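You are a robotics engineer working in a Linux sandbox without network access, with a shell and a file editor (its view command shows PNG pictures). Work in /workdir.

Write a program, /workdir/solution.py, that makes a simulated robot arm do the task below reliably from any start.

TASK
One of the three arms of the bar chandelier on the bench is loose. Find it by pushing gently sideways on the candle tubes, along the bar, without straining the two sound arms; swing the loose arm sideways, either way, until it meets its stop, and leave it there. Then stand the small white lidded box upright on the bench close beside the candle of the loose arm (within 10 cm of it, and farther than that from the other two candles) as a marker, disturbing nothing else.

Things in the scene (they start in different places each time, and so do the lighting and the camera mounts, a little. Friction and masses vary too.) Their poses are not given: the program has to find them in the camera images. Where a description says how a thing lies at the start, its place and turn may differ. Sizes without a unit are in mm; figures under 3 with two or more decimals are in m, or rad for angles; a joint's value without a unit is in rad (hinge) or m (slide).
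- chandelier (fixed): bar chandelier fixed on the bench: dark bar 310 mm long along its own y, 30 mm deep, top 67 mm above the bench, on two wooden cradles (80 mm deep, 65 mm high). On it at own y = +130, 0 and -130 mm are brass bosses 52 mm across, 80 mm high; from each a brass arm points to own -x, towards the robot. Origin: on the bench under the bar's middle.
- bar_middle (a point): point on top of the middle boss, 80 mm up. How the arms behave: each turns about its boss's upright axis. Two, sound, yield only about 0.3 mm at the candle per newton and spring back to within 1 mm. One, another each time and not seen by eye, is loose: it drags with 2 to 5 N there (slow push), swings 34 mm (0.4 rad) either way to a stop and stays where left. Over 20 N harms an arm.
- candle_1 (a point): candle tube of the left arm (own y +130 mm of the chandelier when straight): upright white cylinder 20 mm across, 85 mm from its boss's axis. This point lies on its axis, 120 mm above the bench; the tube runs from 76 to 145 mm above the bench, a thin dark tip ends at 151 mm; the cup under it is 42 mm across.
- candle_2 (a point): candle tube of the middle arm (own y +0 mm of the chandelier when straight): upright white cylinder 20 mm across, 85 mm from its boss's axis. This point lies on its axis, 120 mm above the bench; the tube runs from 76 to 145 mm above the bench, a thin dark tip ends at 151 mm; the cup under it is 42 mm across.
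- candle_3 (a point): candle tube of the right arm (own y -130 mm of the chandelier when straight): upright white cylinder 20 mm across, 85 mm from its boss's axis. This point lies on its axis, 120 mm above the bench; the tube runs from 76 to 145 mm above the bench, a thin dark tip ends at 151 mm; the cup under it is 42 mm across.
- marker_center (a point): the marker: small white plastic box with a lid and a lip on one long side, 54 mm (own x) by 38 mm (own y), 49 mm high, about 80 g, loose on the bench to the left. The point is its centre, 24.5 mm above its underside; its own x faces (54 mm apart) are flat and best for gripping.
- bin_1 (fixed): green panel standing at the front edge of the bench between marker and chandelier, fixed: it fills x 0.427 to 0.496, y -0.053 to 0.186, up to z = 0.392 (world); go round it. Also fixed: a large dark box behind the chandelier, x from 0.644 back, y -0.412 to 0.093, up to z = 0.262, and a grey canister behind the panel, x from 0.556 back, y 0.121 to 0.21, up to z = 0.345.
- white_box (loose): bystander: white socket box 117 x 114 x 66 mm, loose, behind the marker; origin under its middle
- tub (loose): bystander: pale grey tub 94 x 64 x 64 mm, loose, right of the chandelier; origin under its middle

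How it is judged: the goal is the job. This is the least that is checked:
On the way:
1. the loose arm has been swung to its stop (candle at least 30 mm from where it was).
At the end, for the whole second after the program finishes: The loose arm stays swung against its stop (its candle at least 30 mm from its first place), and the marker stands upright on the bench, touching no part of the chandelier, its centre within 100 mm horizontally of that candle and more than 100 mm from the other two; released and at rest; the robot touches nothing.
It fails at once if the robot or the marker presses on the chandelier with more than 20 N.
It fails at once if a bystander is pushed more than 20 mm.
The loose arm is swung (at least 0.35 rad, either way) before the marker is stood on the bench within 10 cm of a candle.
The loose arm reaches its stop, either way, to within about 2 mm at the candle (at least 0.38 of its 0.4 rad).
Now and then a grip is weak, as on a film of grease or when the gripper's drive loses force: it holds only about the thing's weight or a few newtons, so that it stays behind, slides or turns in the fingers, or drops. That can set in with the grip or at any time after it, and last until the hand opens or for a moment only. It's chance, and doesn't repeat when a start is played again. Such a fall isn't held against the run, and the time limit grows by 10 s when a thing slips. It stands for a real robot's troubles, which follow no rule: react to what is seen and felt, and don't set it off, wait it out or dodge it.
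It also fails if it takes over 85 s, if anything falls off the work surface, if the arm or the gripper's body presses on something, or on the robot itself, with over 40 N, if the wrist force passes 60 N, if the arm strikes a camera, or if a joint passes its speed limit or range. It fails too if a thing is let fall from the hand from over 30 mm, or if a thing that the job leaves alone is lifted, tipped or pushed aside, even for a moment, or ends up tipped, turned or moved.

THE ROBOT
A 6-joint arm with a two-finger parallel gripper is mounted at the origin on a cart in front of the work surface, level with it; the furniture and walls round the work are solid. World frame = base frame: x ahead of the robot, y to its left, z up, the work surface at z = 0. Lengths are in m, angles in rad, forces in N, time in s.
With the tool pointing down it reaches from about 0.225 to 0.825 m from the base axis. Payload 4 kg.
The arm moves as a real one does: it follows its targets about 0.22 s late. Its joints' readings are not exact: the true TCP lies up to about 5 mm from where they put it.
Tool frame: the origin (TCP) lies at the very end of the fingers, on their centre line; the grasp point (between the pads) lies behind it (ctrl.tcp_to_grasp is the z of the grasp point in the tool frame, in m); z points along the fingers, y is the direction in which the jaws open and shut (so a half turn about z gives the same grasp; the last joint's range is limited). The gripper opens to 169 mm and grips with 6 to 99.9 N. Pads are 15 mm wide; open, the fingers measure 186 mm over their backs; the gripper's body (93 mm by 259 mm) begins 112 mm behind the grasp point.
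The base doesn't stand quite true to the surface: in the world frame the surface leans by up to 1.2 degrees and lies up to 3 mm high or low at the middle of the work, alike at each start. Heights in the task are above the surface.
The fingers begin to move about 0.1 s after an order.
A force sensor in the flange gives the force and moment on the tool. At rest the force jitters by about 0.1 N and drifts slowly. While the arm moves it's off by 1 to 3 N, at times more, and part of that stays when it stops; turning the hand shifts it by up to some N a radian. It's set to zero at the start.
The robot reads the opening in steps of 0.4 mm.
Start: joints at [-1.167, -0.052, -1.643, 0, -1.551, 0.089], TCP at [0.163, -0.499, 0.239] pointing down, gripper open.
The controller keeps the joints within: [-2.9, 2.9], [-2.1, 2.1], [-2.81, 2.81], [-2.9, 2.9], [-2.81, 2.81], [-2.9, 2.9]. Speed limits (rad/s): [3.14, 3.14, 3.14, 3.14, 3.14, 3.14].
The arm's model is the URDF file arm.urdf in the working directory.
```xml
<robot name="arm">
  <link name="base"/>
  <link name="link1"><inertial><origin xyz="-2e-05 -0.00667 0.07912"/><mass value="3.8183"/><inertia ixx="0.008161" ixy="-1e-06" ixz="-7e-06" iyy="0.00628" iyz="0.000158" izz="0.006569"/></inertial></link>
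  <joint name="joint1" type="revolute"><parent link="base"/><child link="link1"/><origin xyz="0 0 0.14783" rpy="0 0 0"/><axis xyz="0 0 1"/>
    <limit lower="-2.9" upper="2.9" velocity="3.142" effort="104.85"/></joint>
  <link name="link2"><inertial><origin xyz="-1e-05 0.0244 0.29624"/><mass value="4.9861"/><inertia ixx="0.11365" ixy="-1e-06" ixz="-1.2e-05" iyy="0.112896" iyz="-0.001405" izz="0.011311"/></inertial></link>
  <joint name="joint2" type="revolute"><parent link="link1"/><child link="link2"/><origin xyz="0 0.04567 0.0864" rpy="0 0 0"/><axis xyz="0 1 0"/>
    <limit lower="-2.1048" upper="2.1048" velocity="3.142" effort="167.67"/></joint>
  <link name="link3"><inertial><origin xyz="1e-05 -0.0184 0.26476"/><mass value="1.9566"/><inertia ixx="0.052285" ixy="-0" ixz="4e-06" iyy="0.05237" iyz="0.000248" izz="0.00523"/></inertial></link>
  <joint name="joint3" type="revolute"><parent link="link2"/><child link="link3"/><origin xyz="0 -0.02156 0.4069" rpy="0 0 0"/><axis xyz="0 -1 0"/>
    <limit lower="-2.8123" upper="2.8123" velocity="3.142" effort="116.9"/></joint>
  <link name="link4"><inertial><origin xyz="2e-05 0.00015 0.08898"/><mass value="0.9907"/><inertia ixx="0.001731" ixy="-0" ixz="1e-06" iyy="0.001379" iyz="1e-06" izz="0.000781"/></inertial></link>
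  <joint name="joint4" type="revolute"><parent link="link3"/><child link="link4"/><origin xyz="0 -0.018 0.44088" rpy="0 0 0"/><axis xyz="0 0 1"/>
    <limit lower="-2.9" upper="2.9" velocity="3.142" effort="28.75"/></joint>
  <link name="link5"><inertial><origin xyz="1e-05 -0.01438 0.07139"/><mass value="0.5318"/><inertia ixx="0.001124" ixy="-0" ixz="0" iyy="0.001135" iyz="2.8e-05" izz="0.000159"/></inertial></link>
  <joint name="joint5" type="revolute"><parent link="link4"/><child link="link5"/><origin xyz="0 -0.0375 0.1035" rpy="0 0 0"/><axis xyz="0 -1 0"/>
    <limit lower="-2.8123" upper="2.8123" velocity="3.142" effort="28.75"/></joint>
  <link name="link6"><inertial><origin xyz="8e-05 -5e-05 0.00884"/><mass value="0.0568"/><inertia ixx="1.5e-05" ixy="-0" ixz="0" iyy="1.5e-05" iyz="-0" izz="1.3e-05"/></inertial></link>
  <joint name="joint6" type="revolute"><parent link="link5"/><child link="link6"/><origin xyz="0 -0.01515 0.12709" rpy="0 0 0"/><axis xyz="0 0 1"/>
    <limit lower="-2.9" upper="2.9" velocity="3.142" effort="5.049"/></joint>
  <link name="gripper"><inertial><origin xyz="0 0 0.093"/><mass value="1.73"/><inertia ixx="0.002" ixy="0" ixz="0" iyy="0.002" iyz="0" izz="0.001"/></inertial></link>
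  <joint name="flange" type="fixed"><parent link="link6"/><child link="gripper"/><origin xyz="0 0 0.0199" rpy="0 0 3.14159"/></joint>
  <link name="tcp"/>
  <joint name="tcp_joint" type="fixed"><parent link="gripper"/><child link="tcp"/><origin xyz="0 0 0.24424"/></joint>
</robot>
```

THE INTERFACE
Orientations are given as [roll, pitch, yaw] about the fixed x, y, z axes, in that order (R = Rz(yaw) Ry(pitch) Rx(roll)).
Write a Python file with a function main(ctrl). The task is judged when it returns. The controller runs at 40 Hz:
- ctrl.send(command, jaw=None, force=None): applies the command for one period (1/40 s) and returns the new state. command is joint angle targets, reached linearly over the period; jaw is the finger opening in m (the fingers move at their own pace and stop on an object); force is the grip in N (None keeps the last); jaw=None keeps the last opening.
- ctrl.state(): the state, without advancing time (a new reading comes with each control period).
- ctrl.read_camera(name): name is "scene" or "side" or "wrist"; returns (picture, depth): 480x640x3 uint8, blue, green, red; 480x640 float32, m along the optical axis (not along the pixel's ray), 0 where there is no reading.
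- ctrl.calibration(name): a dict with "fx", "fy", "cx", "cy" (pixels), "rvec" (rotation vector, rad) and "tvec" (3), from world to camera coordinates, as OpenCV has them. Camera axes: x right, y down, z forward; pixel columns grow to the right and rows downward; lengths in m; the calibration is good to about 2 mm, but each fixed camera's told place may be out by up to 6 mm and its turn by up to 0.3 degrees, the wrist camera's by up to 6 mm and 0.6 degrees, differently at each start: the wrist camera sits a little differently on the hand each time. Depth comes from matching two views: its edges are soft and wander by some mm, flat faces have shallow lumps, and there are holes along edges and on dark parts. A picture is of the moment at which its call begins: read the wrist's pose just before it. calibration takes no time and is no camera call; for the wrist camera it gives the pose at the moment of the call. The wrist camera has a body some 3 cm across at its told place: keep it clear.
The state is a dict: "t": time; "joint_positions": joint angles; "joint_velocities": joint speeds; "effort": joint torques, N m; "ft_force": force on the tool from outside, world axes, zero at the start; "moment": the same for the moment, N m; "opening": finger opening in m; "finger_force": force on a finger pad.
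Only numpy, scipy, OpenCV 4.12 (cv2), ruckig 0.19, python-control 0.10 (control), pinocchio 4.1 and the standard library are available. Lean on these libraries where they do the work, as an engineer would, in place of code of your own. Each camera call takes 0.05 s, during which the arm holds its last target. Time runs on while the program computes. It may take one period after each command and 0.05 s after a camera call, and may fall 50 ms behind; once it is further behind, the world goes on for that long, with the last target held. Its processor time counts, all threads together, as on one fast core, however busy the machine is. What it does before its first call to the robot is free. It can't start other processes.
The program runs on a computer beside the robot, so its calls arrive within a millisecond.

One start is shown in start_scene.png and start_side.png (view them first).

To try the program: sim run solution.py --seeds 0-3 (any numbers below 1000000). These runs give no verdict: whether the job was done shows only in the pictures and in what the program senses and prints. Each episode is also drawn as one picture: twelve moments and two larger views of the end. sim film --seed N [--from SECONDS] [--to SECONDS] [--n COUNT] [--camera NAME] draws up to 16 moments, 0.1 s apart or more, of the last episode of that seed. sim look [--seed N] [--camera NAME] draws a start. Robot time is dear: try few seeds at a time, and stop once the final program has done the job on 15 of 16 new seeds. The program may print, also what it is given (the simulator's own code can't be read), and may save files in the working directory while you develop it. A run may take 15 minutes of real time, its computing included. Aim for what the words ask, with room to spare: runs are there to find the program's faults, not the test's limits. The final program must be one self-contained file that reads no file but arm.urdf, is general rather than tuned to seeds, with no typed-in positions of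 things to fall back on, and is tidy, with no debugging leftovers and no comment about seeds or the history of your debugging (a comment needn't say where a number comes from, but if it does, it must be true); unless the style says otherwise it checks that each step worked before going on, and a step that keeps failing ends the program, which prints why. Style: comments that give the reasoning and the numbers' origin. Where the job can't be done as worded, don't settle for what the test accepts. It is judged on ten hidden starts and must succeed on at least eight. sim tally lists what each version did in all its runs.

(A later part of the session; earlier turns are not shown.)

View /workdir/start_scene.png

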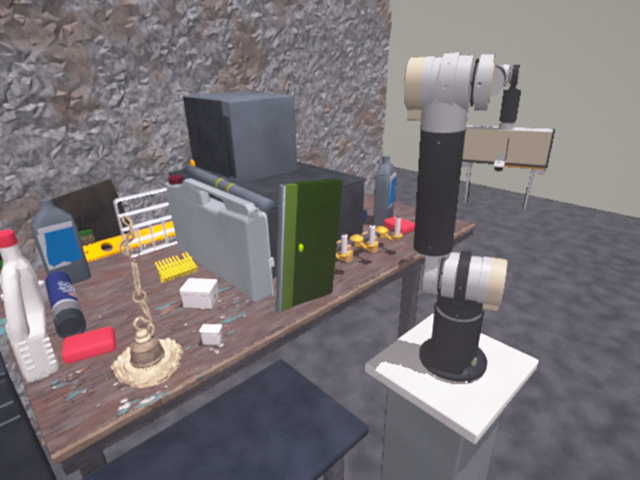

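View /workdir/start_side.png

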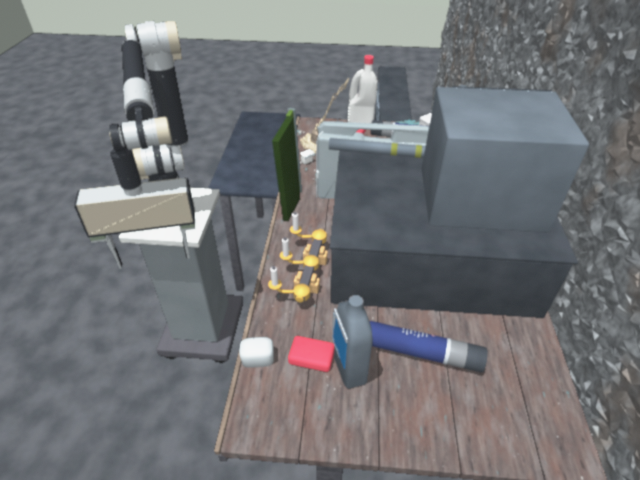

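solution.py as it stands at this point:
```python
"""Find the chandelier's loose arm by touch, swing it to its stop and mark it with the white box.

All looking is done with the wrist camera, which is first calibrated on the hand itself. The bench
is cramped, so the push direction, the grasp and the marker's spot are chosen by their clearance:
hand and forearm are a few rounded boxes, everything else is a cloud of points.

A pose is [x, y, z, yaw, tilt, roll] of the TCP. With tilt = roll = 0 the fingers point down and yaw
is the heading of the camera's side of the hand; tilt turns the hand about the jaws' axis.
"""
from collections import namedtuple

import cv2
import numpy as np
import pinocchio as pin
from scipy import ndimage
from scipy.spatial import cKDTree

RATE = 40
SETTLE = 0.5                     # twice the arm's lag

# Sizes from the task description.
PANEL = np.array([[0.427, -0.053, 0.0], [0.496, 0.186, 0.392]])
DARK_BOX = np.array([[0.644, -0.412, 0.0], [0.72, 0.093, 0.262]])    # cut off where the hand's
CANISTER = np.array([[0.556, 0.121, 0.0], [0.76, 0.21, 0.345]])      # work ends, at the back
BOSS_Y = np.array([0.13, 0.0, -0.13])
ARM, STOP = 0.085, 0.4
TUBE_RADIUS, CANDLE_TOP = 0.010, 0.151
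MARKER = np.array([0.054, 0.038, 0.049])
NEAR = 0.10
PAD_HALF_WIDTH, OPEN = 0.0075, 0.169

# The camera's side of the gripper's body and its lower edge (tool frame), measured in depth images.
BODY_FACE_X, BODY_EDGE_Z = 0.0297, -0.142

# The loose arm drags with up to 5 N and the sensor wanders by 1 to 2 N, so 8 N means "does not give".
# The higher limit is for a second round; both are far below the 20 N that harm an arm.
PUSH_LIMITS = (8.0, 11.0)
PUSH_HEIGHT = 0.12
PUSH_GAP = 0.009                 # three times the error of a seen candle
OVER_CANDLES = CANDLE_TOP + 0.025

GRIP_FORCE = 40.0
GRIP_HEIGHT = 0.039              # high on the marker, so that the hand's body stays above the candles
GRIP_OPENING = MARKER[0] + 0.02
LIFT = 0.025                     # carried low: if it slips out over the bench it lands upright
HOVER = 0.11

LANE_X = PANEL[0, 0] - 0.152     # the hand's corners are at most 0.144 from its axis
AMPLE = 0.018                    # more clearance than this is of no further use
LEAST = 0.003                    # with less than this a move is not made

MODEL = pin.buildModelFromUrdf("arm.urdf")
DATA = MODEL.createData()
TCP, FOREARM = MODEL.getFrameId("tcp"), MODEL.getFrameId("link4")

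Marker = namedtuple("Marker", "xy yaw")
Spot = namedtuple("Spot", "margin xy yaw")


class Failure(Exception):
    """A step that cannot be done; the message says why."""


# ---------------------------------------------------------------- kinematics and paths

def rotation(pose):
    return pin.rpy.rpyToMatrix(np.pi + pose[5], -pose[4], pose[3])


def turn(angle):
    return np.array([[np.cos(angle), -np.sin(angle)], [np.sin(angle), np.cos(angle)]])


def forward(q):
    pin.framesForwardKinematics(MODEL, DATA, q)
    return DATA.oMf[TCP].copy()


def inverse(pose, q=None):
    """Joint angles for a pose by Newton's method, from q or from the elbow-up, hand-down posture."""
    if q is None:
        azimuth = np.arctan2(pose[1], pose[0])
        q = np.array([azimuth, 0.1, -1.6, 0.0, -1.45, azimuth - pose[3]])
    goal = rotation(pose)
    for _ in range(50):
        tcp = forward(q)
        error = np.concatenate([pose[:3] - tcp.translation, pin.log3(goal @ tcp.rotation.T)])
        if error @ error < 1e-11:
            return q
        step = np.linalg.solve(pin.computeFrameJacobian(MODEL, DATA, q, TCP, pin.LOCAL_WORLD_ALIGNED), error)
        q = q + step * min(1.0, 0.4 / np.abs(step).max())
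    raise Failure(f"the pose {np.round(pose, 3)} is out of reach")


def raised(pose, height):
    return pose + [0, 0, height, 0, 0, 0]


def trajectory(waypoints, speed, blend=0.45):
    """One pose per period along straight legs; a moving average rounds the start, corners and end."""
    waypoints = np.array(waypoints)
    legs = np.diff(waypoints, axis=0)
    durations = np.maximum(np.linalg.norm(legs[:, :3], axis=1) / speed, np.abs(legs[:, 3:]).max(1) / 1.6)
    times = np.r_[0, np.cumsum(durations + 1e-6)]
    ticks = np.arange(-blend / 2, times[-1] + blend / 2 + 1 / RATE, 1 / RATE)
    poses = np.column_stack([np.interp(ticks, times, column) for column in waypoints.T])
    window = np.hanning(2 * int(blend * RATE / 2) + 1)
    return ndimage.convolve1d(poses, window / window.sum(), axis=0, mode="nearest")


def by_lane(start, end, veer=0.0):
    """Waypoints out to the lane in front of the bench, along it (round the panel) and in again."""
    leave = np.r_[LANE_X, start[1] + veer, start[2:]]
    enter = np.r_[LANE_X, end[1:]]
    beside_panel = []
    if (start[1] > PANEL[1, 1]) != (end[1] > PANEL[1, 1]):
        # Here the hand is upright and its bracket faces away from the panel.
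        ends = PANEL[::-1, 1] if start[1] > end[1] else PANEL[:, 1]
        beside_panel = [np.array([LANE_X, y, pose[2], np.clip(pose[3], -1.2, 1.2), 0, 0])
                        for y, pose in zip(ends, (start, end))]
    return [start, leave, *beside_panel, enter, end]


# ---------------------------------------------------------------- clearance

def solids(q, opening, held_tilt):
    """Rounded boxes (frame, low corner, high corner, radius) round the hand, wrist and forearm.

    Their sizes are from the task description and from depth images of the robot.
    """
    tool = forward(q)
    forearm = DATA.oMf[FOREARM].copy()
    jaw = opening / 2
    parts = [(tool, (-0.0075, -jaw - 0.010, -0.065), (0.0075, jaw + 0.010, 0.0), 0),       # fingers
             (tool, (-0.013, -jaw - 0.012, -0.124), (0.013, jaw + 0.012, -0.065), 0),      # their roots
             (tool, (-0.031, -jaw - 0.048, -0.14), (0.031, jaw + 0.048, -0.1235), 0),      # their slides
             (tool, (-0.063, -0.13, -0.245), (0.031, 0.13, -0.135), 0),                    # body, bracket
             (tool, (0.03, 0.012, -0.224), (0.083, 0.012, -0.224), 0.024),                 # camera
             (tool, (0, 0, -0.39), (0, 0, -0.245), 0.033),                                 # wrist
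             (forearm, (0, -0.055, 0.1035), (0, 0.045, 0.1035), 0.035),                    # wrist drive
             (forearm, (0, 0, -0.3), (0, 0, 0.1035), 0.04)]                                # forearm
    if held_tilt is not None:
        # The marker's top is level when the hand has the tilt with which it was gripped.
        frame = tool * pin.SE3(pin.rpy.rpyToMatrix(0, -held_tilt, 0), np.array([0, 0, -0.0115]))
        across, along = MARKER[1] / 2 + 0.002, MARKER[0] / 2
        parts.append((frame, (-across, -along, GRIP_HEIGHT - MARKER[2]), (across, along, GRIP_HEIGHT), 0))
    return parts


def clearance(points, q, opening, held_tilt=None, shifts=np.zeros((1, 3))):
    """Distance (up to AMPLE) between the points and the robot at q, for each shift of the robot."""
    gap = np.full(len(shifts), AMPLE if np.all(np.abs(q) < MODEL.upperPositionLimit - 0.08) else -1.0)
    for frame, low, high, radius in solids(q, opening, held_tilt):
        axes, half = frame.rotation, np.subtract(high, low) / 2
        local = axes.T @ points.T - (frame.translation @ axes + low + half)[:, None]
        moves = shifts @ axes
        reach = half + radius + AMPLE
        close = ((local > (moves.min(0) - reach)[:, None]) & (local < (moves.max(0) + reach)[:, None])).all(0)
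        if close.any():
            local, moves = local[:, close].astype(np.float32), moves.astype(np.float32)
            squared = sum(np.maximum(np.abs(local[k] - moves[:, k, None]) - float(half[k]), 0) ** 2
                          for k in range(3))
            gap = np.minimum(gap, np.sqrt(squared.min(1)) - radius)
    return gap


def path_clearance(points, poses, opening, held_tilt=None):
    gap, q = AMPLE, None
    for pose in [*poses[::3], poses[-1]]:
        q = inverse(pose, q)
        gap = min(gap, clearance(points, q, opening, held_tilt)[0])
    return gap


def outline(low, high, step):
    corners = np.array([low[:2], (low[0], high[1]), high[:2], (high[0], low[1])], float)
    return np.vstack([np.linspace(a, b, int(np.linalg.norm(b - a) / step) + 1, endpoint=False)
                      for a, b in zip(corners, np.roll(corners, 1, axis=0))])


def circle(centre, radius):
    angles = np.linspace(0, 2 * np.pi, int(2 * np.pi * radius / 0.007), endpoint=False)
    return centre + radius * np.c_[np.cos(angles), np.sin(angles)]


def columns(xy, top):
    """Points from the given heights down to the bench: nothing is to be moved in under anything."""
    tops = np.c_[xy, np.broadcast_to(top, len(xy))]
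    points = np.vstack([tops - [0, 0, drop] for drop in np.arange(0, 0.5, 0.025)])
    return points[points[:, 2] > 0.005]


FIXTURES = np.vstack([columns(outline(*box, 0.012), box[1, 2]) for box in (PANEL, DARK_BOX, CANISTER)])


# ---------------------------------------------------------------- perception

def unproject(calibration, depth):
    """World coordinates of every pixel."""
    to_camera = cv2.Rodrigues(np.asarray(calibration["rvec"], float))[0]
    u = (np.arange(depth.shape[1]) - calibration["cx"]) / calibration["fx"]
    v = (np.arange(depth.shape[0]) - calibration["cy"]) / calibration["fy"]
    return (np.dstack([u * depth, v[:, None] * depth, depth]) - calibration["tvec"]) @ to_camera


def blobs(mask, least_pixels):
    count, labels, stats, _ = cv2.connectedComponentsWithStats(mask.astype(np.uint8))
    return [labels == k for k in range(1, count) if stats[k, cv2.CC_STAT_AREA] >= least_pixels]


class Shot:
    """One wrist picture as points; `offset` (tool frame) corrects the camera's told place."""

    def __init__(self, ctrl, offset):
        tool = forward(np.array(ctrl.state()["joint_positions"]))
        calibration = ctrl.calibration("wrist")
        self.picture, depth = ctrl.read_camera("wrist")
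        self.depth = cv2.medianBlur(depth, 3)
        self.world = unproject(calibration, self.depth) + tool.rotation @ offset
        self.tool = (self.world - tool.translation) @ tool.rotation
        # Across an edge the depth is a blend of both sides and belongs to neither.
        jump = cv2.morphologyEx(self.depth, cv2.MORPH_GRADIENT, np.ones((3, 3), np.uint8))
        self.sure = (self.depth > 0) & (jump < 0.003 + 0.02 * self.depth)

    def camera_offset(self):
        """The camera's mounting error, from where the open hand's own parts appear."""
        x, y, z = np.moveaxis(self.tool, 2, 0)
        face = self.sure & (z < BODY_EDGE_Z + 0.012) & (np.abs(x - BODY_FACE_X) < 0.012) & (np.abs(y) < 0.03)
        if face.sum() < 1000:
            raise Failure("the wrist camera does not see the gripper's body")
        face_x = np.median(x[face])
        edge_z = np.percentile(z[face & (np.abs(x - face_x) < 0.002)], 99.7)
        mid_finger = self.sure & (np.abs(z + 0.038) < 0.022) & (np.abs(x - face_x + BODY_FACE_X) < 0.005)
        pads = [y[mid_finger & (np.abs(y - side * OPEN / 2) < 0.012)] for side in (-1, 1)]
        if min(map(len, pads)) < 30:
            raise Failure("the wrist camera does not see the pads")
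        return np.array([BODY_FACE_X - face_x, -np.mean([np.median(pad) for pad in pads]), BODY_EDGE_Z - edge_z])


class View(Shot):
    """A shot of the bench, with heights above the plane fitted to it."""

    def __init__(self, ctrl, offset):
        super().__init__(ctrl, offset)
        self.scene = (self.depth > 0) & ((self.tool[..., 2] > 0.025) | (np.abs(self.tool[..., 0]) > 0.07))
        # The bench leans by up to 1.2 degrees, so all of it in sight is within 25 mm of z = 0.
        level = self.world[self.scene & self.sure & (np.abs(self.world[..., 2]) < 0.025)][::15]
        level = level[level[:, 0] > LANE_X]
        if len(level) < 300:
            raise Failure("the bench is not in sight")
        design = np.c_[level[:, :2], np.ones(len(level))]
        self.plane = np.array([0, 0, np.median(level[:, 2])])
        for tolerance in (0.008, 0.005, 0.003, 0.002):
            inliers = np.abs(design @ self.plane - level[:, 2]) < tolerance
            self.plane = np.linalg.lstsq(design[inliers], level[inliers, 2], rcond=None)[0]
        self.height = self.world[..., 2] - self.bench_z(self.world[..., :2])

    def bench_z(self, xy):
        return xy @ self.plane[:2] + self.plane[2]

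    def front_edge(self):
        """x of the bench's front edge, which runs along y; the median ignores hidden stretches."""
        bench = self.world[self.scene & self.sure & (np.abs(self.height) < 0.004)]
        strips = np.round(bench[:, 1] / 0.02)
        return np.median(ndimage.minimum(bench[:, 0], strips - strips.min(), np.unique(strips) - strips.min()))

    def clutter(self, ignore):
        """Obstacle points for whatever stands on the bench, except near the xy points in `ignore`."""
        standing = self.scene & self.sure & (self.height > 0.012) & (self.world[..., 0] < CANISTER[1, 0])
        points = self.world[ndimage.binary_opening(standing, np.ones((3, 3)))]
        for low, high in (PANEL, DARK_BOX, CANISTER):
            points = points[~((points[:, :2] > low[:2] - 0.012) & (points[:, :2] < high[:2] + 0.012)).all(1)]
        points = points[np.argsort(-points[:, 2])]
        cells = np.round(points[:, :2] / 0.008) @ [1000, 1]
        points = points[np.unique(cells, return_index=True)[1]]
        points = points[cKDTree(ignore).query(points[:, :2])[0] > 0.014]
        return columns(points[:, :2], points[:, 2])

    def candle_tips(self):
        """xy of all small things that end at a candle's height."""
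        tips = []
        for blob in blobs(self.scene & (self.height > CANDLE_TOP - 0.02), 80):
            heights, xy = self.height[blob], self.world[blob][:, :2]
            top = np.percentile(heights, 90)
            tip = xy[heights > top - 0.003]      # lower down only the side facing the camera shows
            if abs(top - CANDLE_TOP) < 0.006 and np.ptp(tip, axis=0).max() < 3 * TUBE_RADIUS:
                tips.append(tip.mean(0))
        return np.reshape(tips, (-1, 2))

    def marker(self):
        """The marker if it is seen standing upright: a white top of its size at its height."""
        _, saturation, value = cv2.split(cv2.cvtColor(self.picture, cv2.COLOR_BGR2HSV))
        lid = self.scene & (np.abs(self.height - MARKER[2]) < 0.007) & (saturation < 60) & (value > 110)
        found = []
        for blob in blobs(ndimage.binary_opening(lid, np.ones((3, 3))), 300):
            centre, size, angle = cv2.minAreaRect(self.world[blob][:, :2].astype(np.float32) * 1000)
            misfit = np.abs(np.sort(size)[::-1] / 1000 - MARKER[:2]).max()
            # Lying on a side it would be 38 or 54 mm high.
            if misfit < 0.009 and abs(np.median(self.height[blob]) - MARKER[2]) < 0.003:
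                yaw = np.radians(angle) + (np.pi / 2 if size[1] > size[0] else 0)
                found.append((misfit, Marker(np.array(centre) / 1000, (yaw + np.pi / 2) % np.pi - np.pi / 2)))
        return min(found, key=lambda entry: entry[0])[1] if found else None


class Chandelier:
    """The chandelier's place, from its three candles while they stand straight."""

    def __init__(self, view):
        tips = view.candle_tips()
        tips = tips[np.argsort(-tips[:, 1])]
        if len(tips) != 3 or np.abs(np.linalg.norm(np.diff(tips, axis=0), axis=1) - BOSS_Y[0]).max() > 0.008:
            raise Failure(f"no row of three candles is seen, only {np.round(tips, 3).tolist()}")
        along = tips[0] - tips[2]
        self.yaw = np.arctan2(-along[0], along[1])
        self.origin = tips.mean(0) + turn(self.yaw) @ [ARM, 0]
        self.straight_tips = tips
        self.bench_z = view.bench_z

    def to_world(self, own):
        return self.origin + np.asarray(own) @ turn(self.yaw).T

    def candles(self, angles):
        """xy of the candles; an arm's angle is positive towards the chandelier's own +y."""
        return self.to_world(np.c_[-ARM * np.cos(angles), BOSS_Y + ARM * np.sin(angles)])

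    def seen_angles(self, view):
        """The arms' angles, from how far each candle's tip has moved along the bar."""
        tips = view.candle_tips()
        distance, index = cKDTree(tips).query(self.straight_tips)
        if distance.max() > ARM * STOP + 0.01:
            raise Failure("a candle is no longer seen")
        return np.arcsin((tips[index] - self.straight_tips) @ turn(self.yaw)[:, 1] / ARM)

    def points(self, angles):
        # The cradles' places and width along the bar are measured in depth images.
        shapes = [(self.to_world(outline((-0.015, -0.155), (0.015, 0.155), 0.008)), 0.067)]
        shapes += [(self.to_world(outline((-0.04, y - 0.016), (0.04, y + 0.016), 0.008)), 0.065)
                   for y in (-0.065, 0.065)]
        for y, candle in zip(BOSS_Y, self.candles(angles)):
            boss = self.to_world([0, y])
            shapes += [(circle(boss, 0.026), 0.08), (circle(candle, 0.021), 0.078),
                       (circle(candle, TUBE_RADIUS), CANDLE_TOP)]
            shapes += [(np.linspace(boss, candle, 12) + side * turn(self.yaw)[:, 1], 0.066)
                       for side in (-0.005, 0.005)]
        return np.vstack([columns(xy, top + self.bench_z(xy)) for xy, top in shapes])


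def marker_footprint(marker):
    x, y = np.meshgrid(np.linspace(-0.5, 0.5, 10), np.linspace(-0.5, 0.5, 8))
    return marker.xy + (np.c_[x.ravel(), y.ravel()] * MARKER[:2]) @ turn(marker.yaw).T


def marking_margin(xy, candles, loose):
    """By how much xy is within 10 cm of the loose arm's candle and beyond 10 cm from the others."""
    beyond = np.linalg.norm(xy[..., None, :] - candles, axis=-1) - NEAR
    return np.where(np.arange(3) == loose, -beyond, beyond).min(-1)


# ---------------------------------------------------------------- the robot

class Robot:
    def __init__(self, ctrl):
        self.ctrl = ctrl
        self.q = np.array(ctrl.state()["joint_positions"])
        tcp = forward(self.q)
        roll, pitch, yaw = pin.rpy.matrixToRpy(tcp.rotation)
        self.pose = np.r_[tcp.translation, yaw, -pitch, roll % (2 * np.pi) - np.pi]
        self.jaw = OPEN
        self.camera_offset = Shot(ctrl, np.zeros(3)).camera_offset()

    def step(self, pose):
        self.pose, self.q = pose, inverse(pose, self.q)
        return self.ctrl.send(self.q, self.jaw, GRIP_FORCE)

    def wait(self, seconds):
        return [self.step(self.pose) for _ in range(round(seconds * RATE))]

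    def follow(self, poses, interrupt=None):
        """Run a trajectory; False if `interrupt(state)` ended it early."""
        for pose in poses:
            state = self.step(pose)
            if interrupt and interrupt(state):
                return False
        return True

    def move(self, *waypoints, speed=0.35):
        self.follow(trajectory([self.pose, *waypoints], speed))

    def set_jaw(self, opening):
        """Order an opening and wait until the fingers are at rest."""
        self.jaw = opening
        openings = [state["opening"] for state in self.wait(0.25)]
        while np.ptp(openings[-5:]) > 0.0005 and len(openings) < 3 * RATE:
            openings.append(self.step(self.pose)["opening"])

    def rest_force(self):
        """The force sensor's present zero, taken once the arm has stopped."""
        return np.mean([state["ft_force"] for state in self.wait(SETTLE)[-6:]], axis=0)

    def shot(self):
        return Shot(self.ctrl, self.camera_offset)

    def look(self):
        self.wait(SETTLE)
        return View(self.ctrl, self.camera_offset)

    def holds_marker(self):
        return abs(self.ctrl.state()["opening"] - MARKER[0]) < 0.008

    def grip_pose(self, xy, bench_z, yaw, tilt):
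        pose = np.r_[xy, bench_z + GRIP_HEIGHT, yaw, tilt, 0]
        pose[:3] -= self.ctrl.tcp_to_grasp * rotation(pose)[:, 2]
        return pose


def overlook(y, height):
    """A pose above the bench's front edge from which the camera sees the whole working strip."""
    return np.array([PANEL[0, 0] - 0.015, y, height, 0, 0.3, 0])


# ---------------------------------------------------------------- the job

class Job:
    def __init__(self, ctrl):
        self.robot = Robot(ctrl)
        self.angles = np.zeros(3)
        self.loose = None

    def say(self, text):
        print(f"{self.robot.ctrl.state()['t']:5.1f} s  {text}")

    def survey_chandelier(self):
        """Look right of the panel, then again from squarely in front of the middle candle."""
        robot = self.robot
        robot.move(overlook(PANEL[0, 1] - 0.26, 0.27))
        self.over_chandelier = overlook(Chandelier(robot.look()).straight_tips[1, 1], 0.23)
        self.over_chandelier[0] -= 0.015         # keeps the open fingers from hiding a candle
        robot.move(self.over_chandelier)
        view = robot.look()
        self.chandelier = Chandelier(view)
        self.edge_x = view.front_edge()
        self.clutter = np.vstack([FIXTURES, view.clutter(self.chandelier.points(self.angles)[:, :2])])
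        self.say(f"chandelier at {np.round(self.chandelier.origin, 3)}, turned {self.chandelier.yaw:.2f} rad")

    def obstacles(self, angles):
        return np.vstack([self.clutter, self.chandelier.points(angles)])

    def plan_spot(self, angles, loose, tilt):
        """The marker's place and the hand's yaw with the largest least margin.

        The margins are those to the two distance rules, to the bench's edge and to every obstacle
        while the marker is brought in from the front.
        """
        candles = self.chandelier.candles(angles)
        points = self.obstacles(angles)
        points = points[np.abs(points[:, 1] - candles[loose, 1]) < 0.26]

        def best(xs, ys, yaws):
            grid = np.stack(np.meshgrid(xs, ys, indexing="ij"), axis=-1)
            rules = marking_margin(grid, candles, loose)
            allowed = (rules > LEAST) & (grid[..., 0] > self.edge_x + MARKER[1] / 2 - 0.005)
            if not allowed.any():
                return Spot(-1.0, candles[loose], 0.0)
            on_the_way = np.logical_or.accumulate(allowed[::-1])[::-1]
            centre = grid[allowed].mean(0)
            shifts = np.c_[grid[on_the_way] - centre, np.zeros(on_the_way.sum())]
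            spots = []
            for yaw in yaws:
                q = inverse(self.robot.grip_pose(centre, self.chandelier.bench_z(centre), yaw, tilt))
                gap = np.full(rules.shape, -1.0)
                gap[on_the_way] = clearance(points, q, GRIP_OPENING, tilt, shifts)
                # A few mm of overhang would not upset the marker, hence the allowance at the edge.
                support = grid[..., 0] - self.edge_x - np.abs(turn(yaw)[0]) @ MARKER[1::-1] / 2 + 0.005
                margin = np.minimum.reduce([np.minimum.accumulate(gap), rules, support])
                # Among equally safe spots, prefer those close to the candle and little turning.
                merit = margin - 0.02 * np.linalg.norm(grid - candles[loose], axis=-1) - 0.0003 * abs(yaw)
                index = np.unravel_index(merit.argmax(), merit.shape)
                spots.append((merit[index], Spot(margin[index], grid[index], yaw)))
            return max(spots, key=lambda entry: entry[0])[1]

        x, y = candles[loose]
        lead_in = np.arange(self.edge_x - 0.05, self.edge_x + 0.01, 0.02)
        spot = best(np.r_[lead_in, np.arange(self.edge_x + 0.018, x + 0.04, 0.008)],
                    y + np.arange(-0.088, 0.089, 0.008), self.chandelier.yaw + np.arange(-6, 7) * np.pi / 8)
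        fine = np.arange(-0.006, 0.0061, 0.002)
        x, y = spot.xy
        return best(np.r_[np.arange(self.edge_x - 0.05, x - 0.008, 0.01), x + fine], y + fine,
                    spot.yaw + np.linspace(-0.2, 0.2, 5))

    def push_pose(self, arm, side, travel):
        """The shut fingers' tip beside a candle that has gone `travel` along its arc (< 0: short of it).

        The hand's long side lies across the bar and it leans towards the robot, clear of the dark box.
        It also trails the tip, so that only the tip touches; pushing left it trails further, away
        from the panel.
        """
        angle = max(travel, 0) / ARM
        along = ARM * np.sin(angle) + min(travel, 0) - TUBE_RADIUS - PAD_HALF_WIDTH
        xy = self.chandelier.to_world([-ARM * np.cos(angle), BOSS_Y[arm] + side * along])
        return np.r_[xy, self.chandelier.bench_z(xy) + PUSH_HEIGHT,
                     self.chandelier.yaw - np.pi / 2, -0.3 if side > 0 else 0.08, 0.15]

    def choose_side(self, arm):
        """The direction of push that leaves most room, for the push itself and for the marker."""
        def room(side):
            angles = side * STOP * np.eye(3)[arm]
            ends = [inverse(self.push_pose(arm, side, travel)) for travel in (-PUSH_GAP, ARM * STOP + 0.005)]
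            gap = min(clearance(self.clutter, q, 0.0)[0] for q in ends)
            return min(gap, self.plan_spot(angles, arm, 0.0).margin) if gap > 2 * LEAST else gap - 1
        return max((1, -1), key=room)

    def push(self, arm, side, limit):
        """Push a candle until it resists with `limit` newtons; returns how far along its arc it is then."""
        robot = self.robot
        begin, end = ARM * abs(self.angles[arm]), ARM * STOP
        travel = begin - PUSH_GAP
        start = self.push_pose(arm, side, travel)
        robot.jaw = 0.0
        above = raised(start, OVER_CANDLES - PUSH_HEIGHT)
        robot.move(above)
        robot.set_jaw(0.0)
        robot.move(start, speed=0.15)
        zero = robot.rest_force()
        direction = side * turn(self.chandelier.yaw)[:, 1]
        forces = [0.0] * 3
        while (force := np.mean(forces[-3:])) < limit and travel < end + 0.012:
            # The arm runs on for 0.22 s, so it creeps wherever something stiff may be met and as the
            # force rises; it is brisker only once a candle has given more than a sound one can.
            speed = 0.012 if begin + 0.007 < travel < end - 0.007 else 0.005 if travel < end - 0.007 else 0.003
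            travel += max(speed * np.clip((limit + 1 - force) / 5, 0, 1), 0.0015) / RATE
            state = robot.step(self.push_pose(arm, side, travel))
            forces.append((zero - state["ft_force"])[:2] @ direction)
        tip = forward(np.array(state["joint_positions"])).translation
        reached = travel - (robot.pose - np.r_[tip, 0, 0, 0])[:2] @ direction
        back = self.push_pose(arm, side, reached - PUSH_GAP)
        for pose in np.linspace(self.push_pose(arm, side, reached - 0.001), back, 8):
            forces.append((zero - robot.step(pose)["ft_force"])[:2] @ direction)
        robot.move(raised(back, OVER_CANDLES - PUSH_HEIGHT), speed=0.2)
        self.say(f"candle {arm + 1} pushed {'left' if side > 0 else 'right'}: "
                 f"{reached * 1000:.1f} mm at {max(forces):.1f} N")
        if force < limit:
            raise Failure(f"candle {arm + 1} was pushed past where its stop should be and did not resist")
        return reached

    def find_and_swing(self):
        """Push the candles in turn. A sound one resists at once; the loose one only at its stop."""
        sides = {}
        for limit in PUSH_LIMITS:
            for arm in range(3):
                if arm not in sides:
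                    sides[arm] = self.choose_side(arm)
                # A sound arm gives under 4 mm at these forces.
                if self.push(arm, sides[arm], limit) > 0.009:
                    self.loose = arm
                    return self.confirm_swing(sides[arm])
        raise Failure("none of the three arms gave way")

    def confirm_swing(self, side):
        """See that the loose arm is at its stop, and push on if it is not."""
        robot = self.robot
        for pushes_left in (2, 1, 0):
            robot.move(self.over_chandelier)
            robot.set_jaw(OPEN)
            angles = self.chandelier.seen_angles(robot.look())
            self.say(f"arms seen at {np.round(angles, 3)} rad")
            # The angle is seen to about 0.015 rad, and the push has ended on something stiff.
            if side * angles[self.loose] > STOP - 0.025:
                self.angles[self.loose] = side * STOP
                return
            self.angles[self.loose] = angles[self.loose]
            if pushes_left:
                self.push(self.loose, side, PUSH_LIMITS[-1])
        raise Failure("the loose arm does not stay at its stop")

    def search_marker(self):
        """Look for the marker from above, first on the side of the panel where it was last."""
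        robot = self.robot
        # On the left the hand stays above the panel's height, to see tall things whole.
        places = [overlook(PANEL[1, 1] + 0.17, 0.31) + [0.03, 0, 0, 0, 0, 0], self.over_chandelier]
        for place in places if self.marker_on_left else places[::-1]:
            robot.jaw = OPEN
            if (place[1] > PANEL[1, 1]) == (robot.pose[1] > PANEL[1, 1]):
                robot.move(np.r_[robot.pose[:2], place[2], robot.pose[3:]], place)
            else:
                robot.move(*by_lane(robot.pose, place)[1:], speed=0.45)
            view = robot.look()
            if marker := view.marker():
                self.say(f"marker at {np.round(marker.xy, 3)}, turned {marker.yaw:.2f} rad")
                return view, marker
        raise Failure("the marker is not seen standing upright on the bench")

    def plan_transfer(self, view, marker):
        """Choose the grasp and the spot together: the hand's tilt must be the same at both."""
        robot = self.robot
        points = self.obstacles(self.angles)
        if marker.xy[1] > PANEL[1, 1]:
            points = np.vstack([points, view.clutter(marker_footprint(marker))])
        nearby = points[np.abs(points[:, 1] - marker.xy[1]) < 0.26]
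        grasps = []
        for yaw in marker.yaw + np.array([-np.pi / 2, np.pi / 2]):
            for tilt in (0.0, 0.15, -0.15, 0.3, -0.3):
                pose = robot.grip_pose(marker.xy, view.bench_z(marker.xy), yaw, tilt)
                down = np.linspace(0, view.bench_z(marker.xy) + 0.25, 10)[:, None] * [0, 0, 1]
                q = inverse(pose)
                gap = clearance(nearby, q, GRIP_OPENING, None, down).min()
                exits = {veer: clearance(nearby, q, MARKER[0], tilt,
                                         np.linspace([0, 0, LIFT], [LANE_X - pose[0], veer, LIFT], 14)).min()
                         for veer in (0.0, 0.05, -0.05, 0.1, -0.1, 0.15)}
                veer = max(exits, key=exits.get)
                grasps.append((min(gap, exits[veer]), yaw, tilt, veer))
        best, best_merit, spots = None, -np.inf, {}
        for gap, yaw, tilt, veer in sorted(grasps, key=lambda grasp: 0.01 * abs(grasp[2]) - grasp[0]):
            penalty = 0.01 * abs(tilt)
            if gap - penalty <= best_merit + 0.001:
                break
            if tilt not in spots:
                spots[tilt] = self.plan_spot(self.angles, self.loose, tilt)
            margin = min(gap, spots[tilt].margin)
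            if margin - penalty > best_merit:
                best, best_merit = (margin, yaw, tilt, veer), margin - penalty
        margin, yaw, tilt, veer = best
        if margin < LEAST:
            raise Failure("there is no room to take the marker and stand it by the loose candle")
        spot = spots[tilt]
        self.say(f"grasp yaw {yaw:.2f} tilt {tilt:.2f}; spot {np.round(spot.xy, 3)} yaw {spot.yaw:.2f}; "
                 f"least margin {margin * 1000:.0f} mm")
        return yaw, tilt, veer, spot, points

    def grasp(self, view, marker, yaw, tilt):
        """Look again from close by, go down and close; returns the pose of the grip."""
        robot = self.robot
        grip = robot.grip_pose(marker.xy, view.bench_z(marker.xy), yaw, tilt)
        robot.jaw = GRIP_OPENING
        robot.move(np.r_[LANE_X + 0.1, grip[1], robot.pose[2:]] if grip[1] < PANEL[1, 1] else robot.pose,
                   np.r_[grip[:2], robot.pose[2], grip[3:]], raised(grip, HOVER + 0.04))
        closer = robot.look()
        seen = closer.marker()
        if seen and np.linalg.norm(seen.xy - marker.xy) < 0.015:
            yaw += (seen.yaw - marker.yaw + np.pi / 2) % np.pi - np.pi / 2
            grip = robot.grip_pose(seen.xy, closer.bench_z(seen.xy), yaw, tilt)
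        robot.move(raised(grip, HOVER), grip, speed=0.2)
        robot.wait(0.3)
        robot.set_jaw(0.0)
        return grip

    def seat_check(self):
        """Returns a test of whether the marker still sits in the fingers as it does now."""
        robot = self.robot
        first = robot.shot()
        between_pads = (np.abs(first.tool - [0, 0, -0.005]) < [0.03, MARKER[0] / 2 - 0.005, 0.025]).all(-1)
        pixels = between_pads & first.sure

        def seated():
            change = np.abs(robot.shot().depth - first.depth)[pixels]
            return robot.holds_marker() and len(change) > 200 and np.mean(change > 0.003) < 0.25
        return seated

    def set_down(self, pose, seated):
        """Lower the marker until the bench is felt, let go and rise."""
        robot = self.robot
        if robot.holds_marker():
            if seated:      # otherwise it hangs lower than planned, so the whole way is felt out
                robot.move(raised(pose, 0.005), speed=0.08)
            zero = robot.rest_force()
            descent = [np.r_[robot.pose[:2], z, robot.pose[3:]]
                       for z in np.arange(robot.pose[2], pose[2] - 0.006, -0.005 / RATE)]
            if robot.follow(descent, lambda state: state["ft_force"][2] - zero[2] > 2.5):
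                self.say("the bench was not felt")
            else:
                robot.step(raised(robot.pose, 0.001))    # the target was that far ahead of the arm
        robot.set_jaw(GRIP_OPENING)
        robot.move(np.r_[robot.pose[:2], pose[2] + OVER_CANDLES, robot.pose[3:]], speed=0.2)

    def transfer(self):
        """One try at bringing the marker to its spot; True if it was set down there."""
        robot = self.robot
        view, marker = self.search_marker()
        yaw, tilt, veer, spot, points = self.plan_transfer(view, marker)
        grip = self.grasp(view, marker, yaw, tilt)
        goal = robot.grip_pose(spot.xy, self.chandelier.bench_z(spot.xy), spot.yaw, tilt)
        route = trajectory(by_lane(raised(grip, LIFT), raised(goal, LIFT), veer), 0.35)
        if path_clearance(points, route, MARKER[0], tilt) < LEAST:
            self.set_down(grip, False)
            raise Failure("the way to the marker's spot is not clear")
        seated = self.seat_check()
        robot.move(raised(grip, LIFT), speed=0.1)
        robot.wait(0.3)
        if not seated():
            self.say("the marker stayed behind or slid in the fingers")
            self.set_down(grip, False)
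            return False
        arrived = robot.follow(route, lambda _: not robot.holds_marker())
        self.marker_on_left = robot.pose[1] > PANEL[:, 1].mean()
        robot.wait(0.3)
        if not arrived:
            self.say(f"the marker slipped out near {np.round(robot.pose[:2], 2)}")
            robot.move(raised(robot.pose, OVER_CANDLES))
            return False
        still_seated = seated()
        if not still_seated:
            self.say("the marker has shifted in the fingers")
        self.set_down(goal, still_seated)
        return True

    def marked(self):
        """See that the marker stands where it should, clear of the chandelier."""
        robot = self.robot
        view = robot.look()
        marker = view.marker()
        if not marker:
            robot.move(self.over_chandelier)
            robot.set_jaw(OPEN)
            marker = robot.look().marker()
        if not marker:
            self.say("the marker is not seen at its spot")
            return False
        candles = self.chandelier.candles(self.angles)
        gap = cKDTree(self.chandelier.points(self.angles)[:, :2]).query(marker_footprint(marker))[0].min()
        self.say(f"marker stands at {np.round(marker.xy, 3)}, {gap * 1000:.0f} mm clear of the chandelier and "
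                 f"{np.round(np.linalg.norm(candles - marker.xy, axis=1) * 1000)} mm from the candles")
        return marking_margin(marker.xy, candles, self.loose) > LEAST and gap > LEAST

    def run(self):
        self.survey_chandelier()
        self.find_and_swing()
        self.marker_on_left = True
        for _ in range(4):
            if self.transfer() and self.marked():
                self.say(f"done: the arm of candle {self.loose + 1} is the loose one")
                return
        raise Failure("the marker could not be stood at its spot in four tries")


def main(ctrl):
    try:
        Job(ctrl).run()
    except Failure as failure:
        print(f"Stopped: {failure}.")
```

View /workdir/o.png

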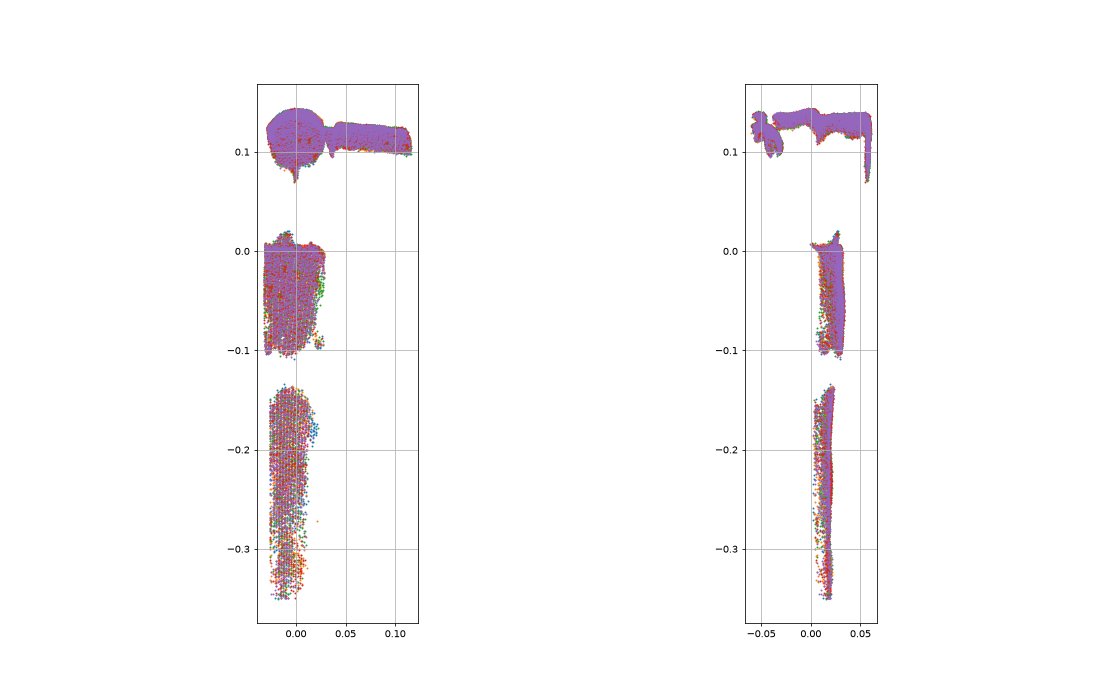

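```bash
cd /workdir; cat > p.py <<'E'
def rep(a,b,f='solution.py'):
    s=open(f).read(); assert s.count(a)==1,(s.count(a),a); open(f,'w').write(s.replace(a,b))
E
python3 - <<'E'
from p import rep
rep('''    durations = np.maximum(np.linalg.norm(legs[:, :3], axis=1) / speed, np.abs(legs[:, 3:]).max(1) / 1.6)
''','''    last_joint = np.arctan2(waypoints[:, 1], waypoints[:, 0]) - waypoints[:, 3]
    turning = np.abs(np.c_[np.diff(last_joint), legs[:, 3], 2 * legs[:, 4:]]).max(1)
    durations = np.maximum(np.linalg.norm(legs[:, :3], axis=1) / speed, turning / TURN_RATE)
''')
rep('''SETTLE = 0.5                     # twice the arm's lag
''','''SETTLE = 0.5                     # twice the arm's lag
TURN_RATE = 1.8                  # rad/s, well under the joints' 3.14
''')
rep('''    enter = np.r_[LANE_X, end[1:]]
''','''    enter = np.r_[LANE_X, end[1:]]
    for pose in (leave, enter):      # the last joint (azimuth less yaw) ends at 2.9 rad
        azimuth = np.arctan2(pose[1], pose[0])
        pose[3] = np.clip(pose[3], azimuth - 2.65, azimuth + 2.65)
''')
rep('''        self.pose, self.q = pose, inverse(pose, self.q)
        return self.ctrl.send(self.q, self.jaw, GRIP_FORCE)
''','''        """Go to a nearby pose in one period, or in more if a joint would come near its speed limit."""
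        q = inverse(pose, self.q)
        periods = int(np.abs(q - self.q).max() * RATE / 2.7) + 1
        for target in np.linspace(self.q, q, periods + 1)[1:]:
            state = self.ctrl.send(target, self.jaw, GRIP_FORCE)
        self.pose, self.q = pose, q
        return state
''')
rep('''        self.loose = None
''','''        self.loose = None
        self.marker_on_left = True
        self.clutter = FIXTURES
        self.left_clutter = np.zeros((0, 3))
''')
rep('''        self.find_and_swing()
        self.marker_on_left = True
''','''        self.find_and_swing()
''')
rep('''        return np.vstack([self.clutter, self.chandelier.points(angles)])
''','''        return np.vstack([self.clutter, self.left_clutter, self.chandelier.points(angles)])

    def travel(self, goal, jaw):
        """Move the empty hand to a pose by the shortest of a few routes that is amply clear."""
        robot = self.robot
        start = robot.pose
        if on_left(start) != on_left(goal):
            routes = [by_lane(start, goal, veer) for veer in VEERS]
        else:
            routes = [[start, goal], [start, np.r_[start[:3], goal[3:]], goal],
                      [start, np.r_[goal[:3], start[3:]], goal]]
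        top = [np.r_[pose[:2], HIGH, pose[3:]] for pose in (start, goal)]
        routes.append([start, *(by_lane(*top) if on_left(start) != on_left(goal) else top), goal])
        gap, poses = clearest(self.obstacles(self.angles), routes, 0.45, max(jaw, robot.jaw))
        if gap < LEAST:
            raise Failure(f"there is no clear way to {np.round(goal[:3], 3)}")
        robot.jaw = jaw
        robot.follow(poses)
''')
rep('''def outline(''','''def clearest(points, routes, speed, opening, held_tilt=None):
    """(clearance, trajectory) of the first route with room to spare, or else of the roomiest."""
    tried = []
    for waypoints in routes:
        poses = trajectory(waypoints, speed)
        tried.append((path_clearance(points, poses, opening, held_tilt), poses))
        if tried[-1][0] > AMPLE - 0.004:
            break
    return max(tried, key=lambda entry: entry[0])


def outline(''')
rep('''def by_lane(''','''def on_left(pose):
    return pose[1] > PANEL[:, 1].mean()


def by_lane(''')
rep("if (start[1] > PANEL[1, 1]) != (end[1] > PANEL[1, 1]):","if on_left(start) != on_left(end):")
rep('''AMPLE = 0.018 ''','''VEERS = (0.0, 0.05, -0.05, 0.1, -0.1, 0.15)      # sideways shifts tried on the way out to the lane
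HIGH = PANEL[1, 2] - 0.08        # with the TCP here the hand's body is above the panel
AMPLE = 0.018 ''')
rep('''        robot.jaw = 0.0
        above = raised(start, OVER_CANDLES - PUSH_HEIGHT)
        robot.move(above)
        robot.set_jaw(0.0)
''','''        self.travel(raised(start, OVER_CANDLES - PUSH_HEIGHT), 0.0)
        robot.set_jaw(0.0)
''')
rep('''            robot.move(self.over_chandelier)
            robot.set_jaw(OPEN)
            angles = self.chandelier.seen_angles(robot.look())
''','''            angles = self.chandelier.seen_angles(self.look_from(self.over_chandelier))
''')
rep('''        robot = self.robot
        for pushes_left''','''        for pushes_left''')
rep('''    def plan_spot(''','''    def look_from(self, pose):
        self.travel(pose, OPEN)
        self.robot.set_jaw(OPEN)
        return self.robot.look()

    def plan_spot(''')
s=open('solution.py').read()
a=s.index('    def search_marker'); b=s.index('    def seat_check')
s=s[:a]+'''    def search_marker(self):
        """Look for the marker from above, first on the side of the panel where it was last."""
        # On the left the camera is high, to see the tall things there whole.
        places = [overlook(PANEL[1, 1] + 0.17, HIGH) + [0.03, 0, 0, 0, 0, 0], self.over_chandelier]
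        for place in places if self.marker_on_left else places[::-1]:
            view = self.look_from(place)
            if marker := view.marker():
                if on_left(place):
                    self.left_clutter = view.clutter(marker_footprint(marker))
                self.marker_on_left = on_left(place)
                self.say(f"marker at {np.round(marker.xy, 3)}, turned {marker.yaw:.2f} rad")
                return view, marker
        raise Failure("the marker is not seen standing upright on the bench")

    def plan_transfer(self, view, marker):
        """Choose the grasp and the spot together: the hand's tilt must be the same at both."""
        points = self.obstacles(self.angles)
        points = points[np.abs(points[:, 1] - marker.xy[1]) < 0.3]
        grasps = []
        for yaw in marker.yaw + np.array([-np.pi / 2, np.pi / 2]):
            for tilt in (0.0, 0.15, -0.15, 0.3, -0.3):
                grip = self.robot.grip_pose(marker.xy, view.bench_z(marker.xy), yaw, tilt)
                descent = np.linspace(0, HIGH, 12)[:, None] * [0, 0, 1]
                gap = clearance(points, inverse(grip), GRIP_OPENING, None, descent).min()
                grasps.append((gap, 0.01 * abs(tilt), grip))      # an upright hand is slightly preferred
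        best, best_merit, spots = None, LEAST, {}
        for gap, penalty, grip in sorted(grasps, key=lambda grasp: grasp[1] - grasp[0]):
            tilt = grip[4]
            if gap - penalty < best_merit + 0.001:
                break
            if tilt not in spots:
                spots[tilt] = self.plan_spot(self.angles, self.loose, tilt)
            spot = spots[tilt]
            if spot.margin - penalty < best_merit:
                continue
            goal = self.robot.grip_pose(spot.xy, self.chandelier.bench_z(spot.xy), spot.yaw, tilt)
            margin = min(gap, spot.margin, self.carry_route(grip, goal)[0])
            if margin - penalty > best_merit:
                best, best_merit = (margin, grip, goal), margin - penalty
        if best is None:
            raise Failure("there is no room to take the marker and stand it by the loose candle")
        margin, grip, goal = best
        self.say(f"grasp with yaw {grip[3]:.2f} and tilt {grip[4]:.2f}, set down at "
                 f"{np.round(spots[grip[4]].xy, 3)} with yaw {goal[3]:.2f}; least margin {margin * 1000:.0f} mm")
        return grip, goal

    def carry_route(self, grip, goal):
        routes = [by_lane(raised(grip, LIFT), raised(goal, LIFT), veer) for veer in VEERS]
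        return clearest(self.obstacles(self.angles), routes, 0.35, MARKER[0], grip[4])

    def aim(self, grip, marker):
        """Hover over the marker and correct the grip by a closer look."""
        self.travel(raised(grip, HOVER), GRIP_OPENING)
        view = self.robot.look()
        seen = view.marker()
        if not seen or np.linalg.norm(seen.xy - marker.xy) > 0.015:
            return grip      # partly hidden from here; the first look is good to a few mm
        yaw = grip[3] + (seen.yaw - marker.yaw + np.pi / 2) % np.pi - np.pi / 2
        return self.robot.grip_pose(seen.xy, view.bench_z(seen.xy), yaw, grip[4])

'''+s[b:]
a=s.index("        yaw, tilt, veer, spot, points = self.plan"); b=s.index("        seated = self.seat_check()")
s=s[:a]+'''        grip, goal = self.plan_transfer(view, marker)
        grip = self.aim(grip, marker)
        gap, route = self.carry_route(grip, goal)
        if gap < LEAST:
            raise Failure("the way to the marker's spot is not clear")
        robot.set_jaw(GRIP_OPENING)
        robot.move(raised(grip, HOVER - 0.02), grip, speed=0.2)
        robot.wait(0.3)
        robot.set_jaw(0.0)
'''+s[b:]
open('solution.py','w').write(s)
rep("HOVER = 0.11","HOVER = 0.15")
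rep("robot.pose[1] > PANEL[:, 1].mean()","on_left(robot.pose)")
rep('''        robot = self.robot
        view = robot.look()
        marker = view.marker()
        if not marker:
            robot.move(self.over_chandelier)
            robot.set_jaw(OPEN)
            marker = robot.look().marker()
''','''        marker = self.robot.look().marker() or self.look_from(self.over_chandelier).marker()
''')
E
cat > tail.py <<'E'

# ---- dev logging
import pickle, time as _t
_main=main
def main(ctrl):
    log=[];shots=[]
    class W:
        tcp_to_grasp=ctrl.tcp_to_grasp
        def state(s): return ctrl.state()
        def calibration(s,n): return ctrl.calibration(n)
        def read_camera(s,n):
            st=ctrl.state(); c=ctrl.calibration(n); r=ctrl.read_camera(n); shots.append((c,r[0],r[1],st)); return r
        def send(s,q,j,f):
            st=ctrl.send(q,j,f); log.append((q,j,st)); return st
    try: _main(W())
    finally:
        name='logs/%d.pkl'%(_t.time_ns()//1000%10**10); pickle.dump((log,shots),open(name,'wb')); print(name)
E
mkdir -p logs; cat solution.py tail.py > dev.py; sim run dev.py --seeds 0
```

```text
seed 0: ran (45.35 s, 0.33 s of it while the program computed)
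  peaks (forces smoothed over 0.04 s; joint_speed as a share of its limit): {'wrist_N': 9.84, 'joint_speed': 0.67}
  printed:
      3.2 s  chandelier at [ 0.567 -0.378], turned -0.16 rad
     10.7 s  candle 1 pushed left: 1.9 mm at 8.1 N
     23.9 s  candle 2 pushed left: 36.4 mm at 8.4 N
     26.2 s  arms seen at [ 0.006  0.399 -0.   ] rad
     29.8 s  marker at [0.528 0.302], turned 0.31 rad
     29.9 s  grasp with yaw -1.26 and tilt 0.15, set down at [ 0.436 -0.339] with yaw 0.04; least margin 17 mm
     44.0 s  marker stands at [ 0.436 -0.338], 20 mm clear of the chandelier and [122.  60. 157.] mm from the candles
     44.0 s  done: the arm of candle 2 is the loose one
    logs/4985076332.pkl
seed 0 drawn, picture: /workdir/pics/film_11_0.png
1 run
```

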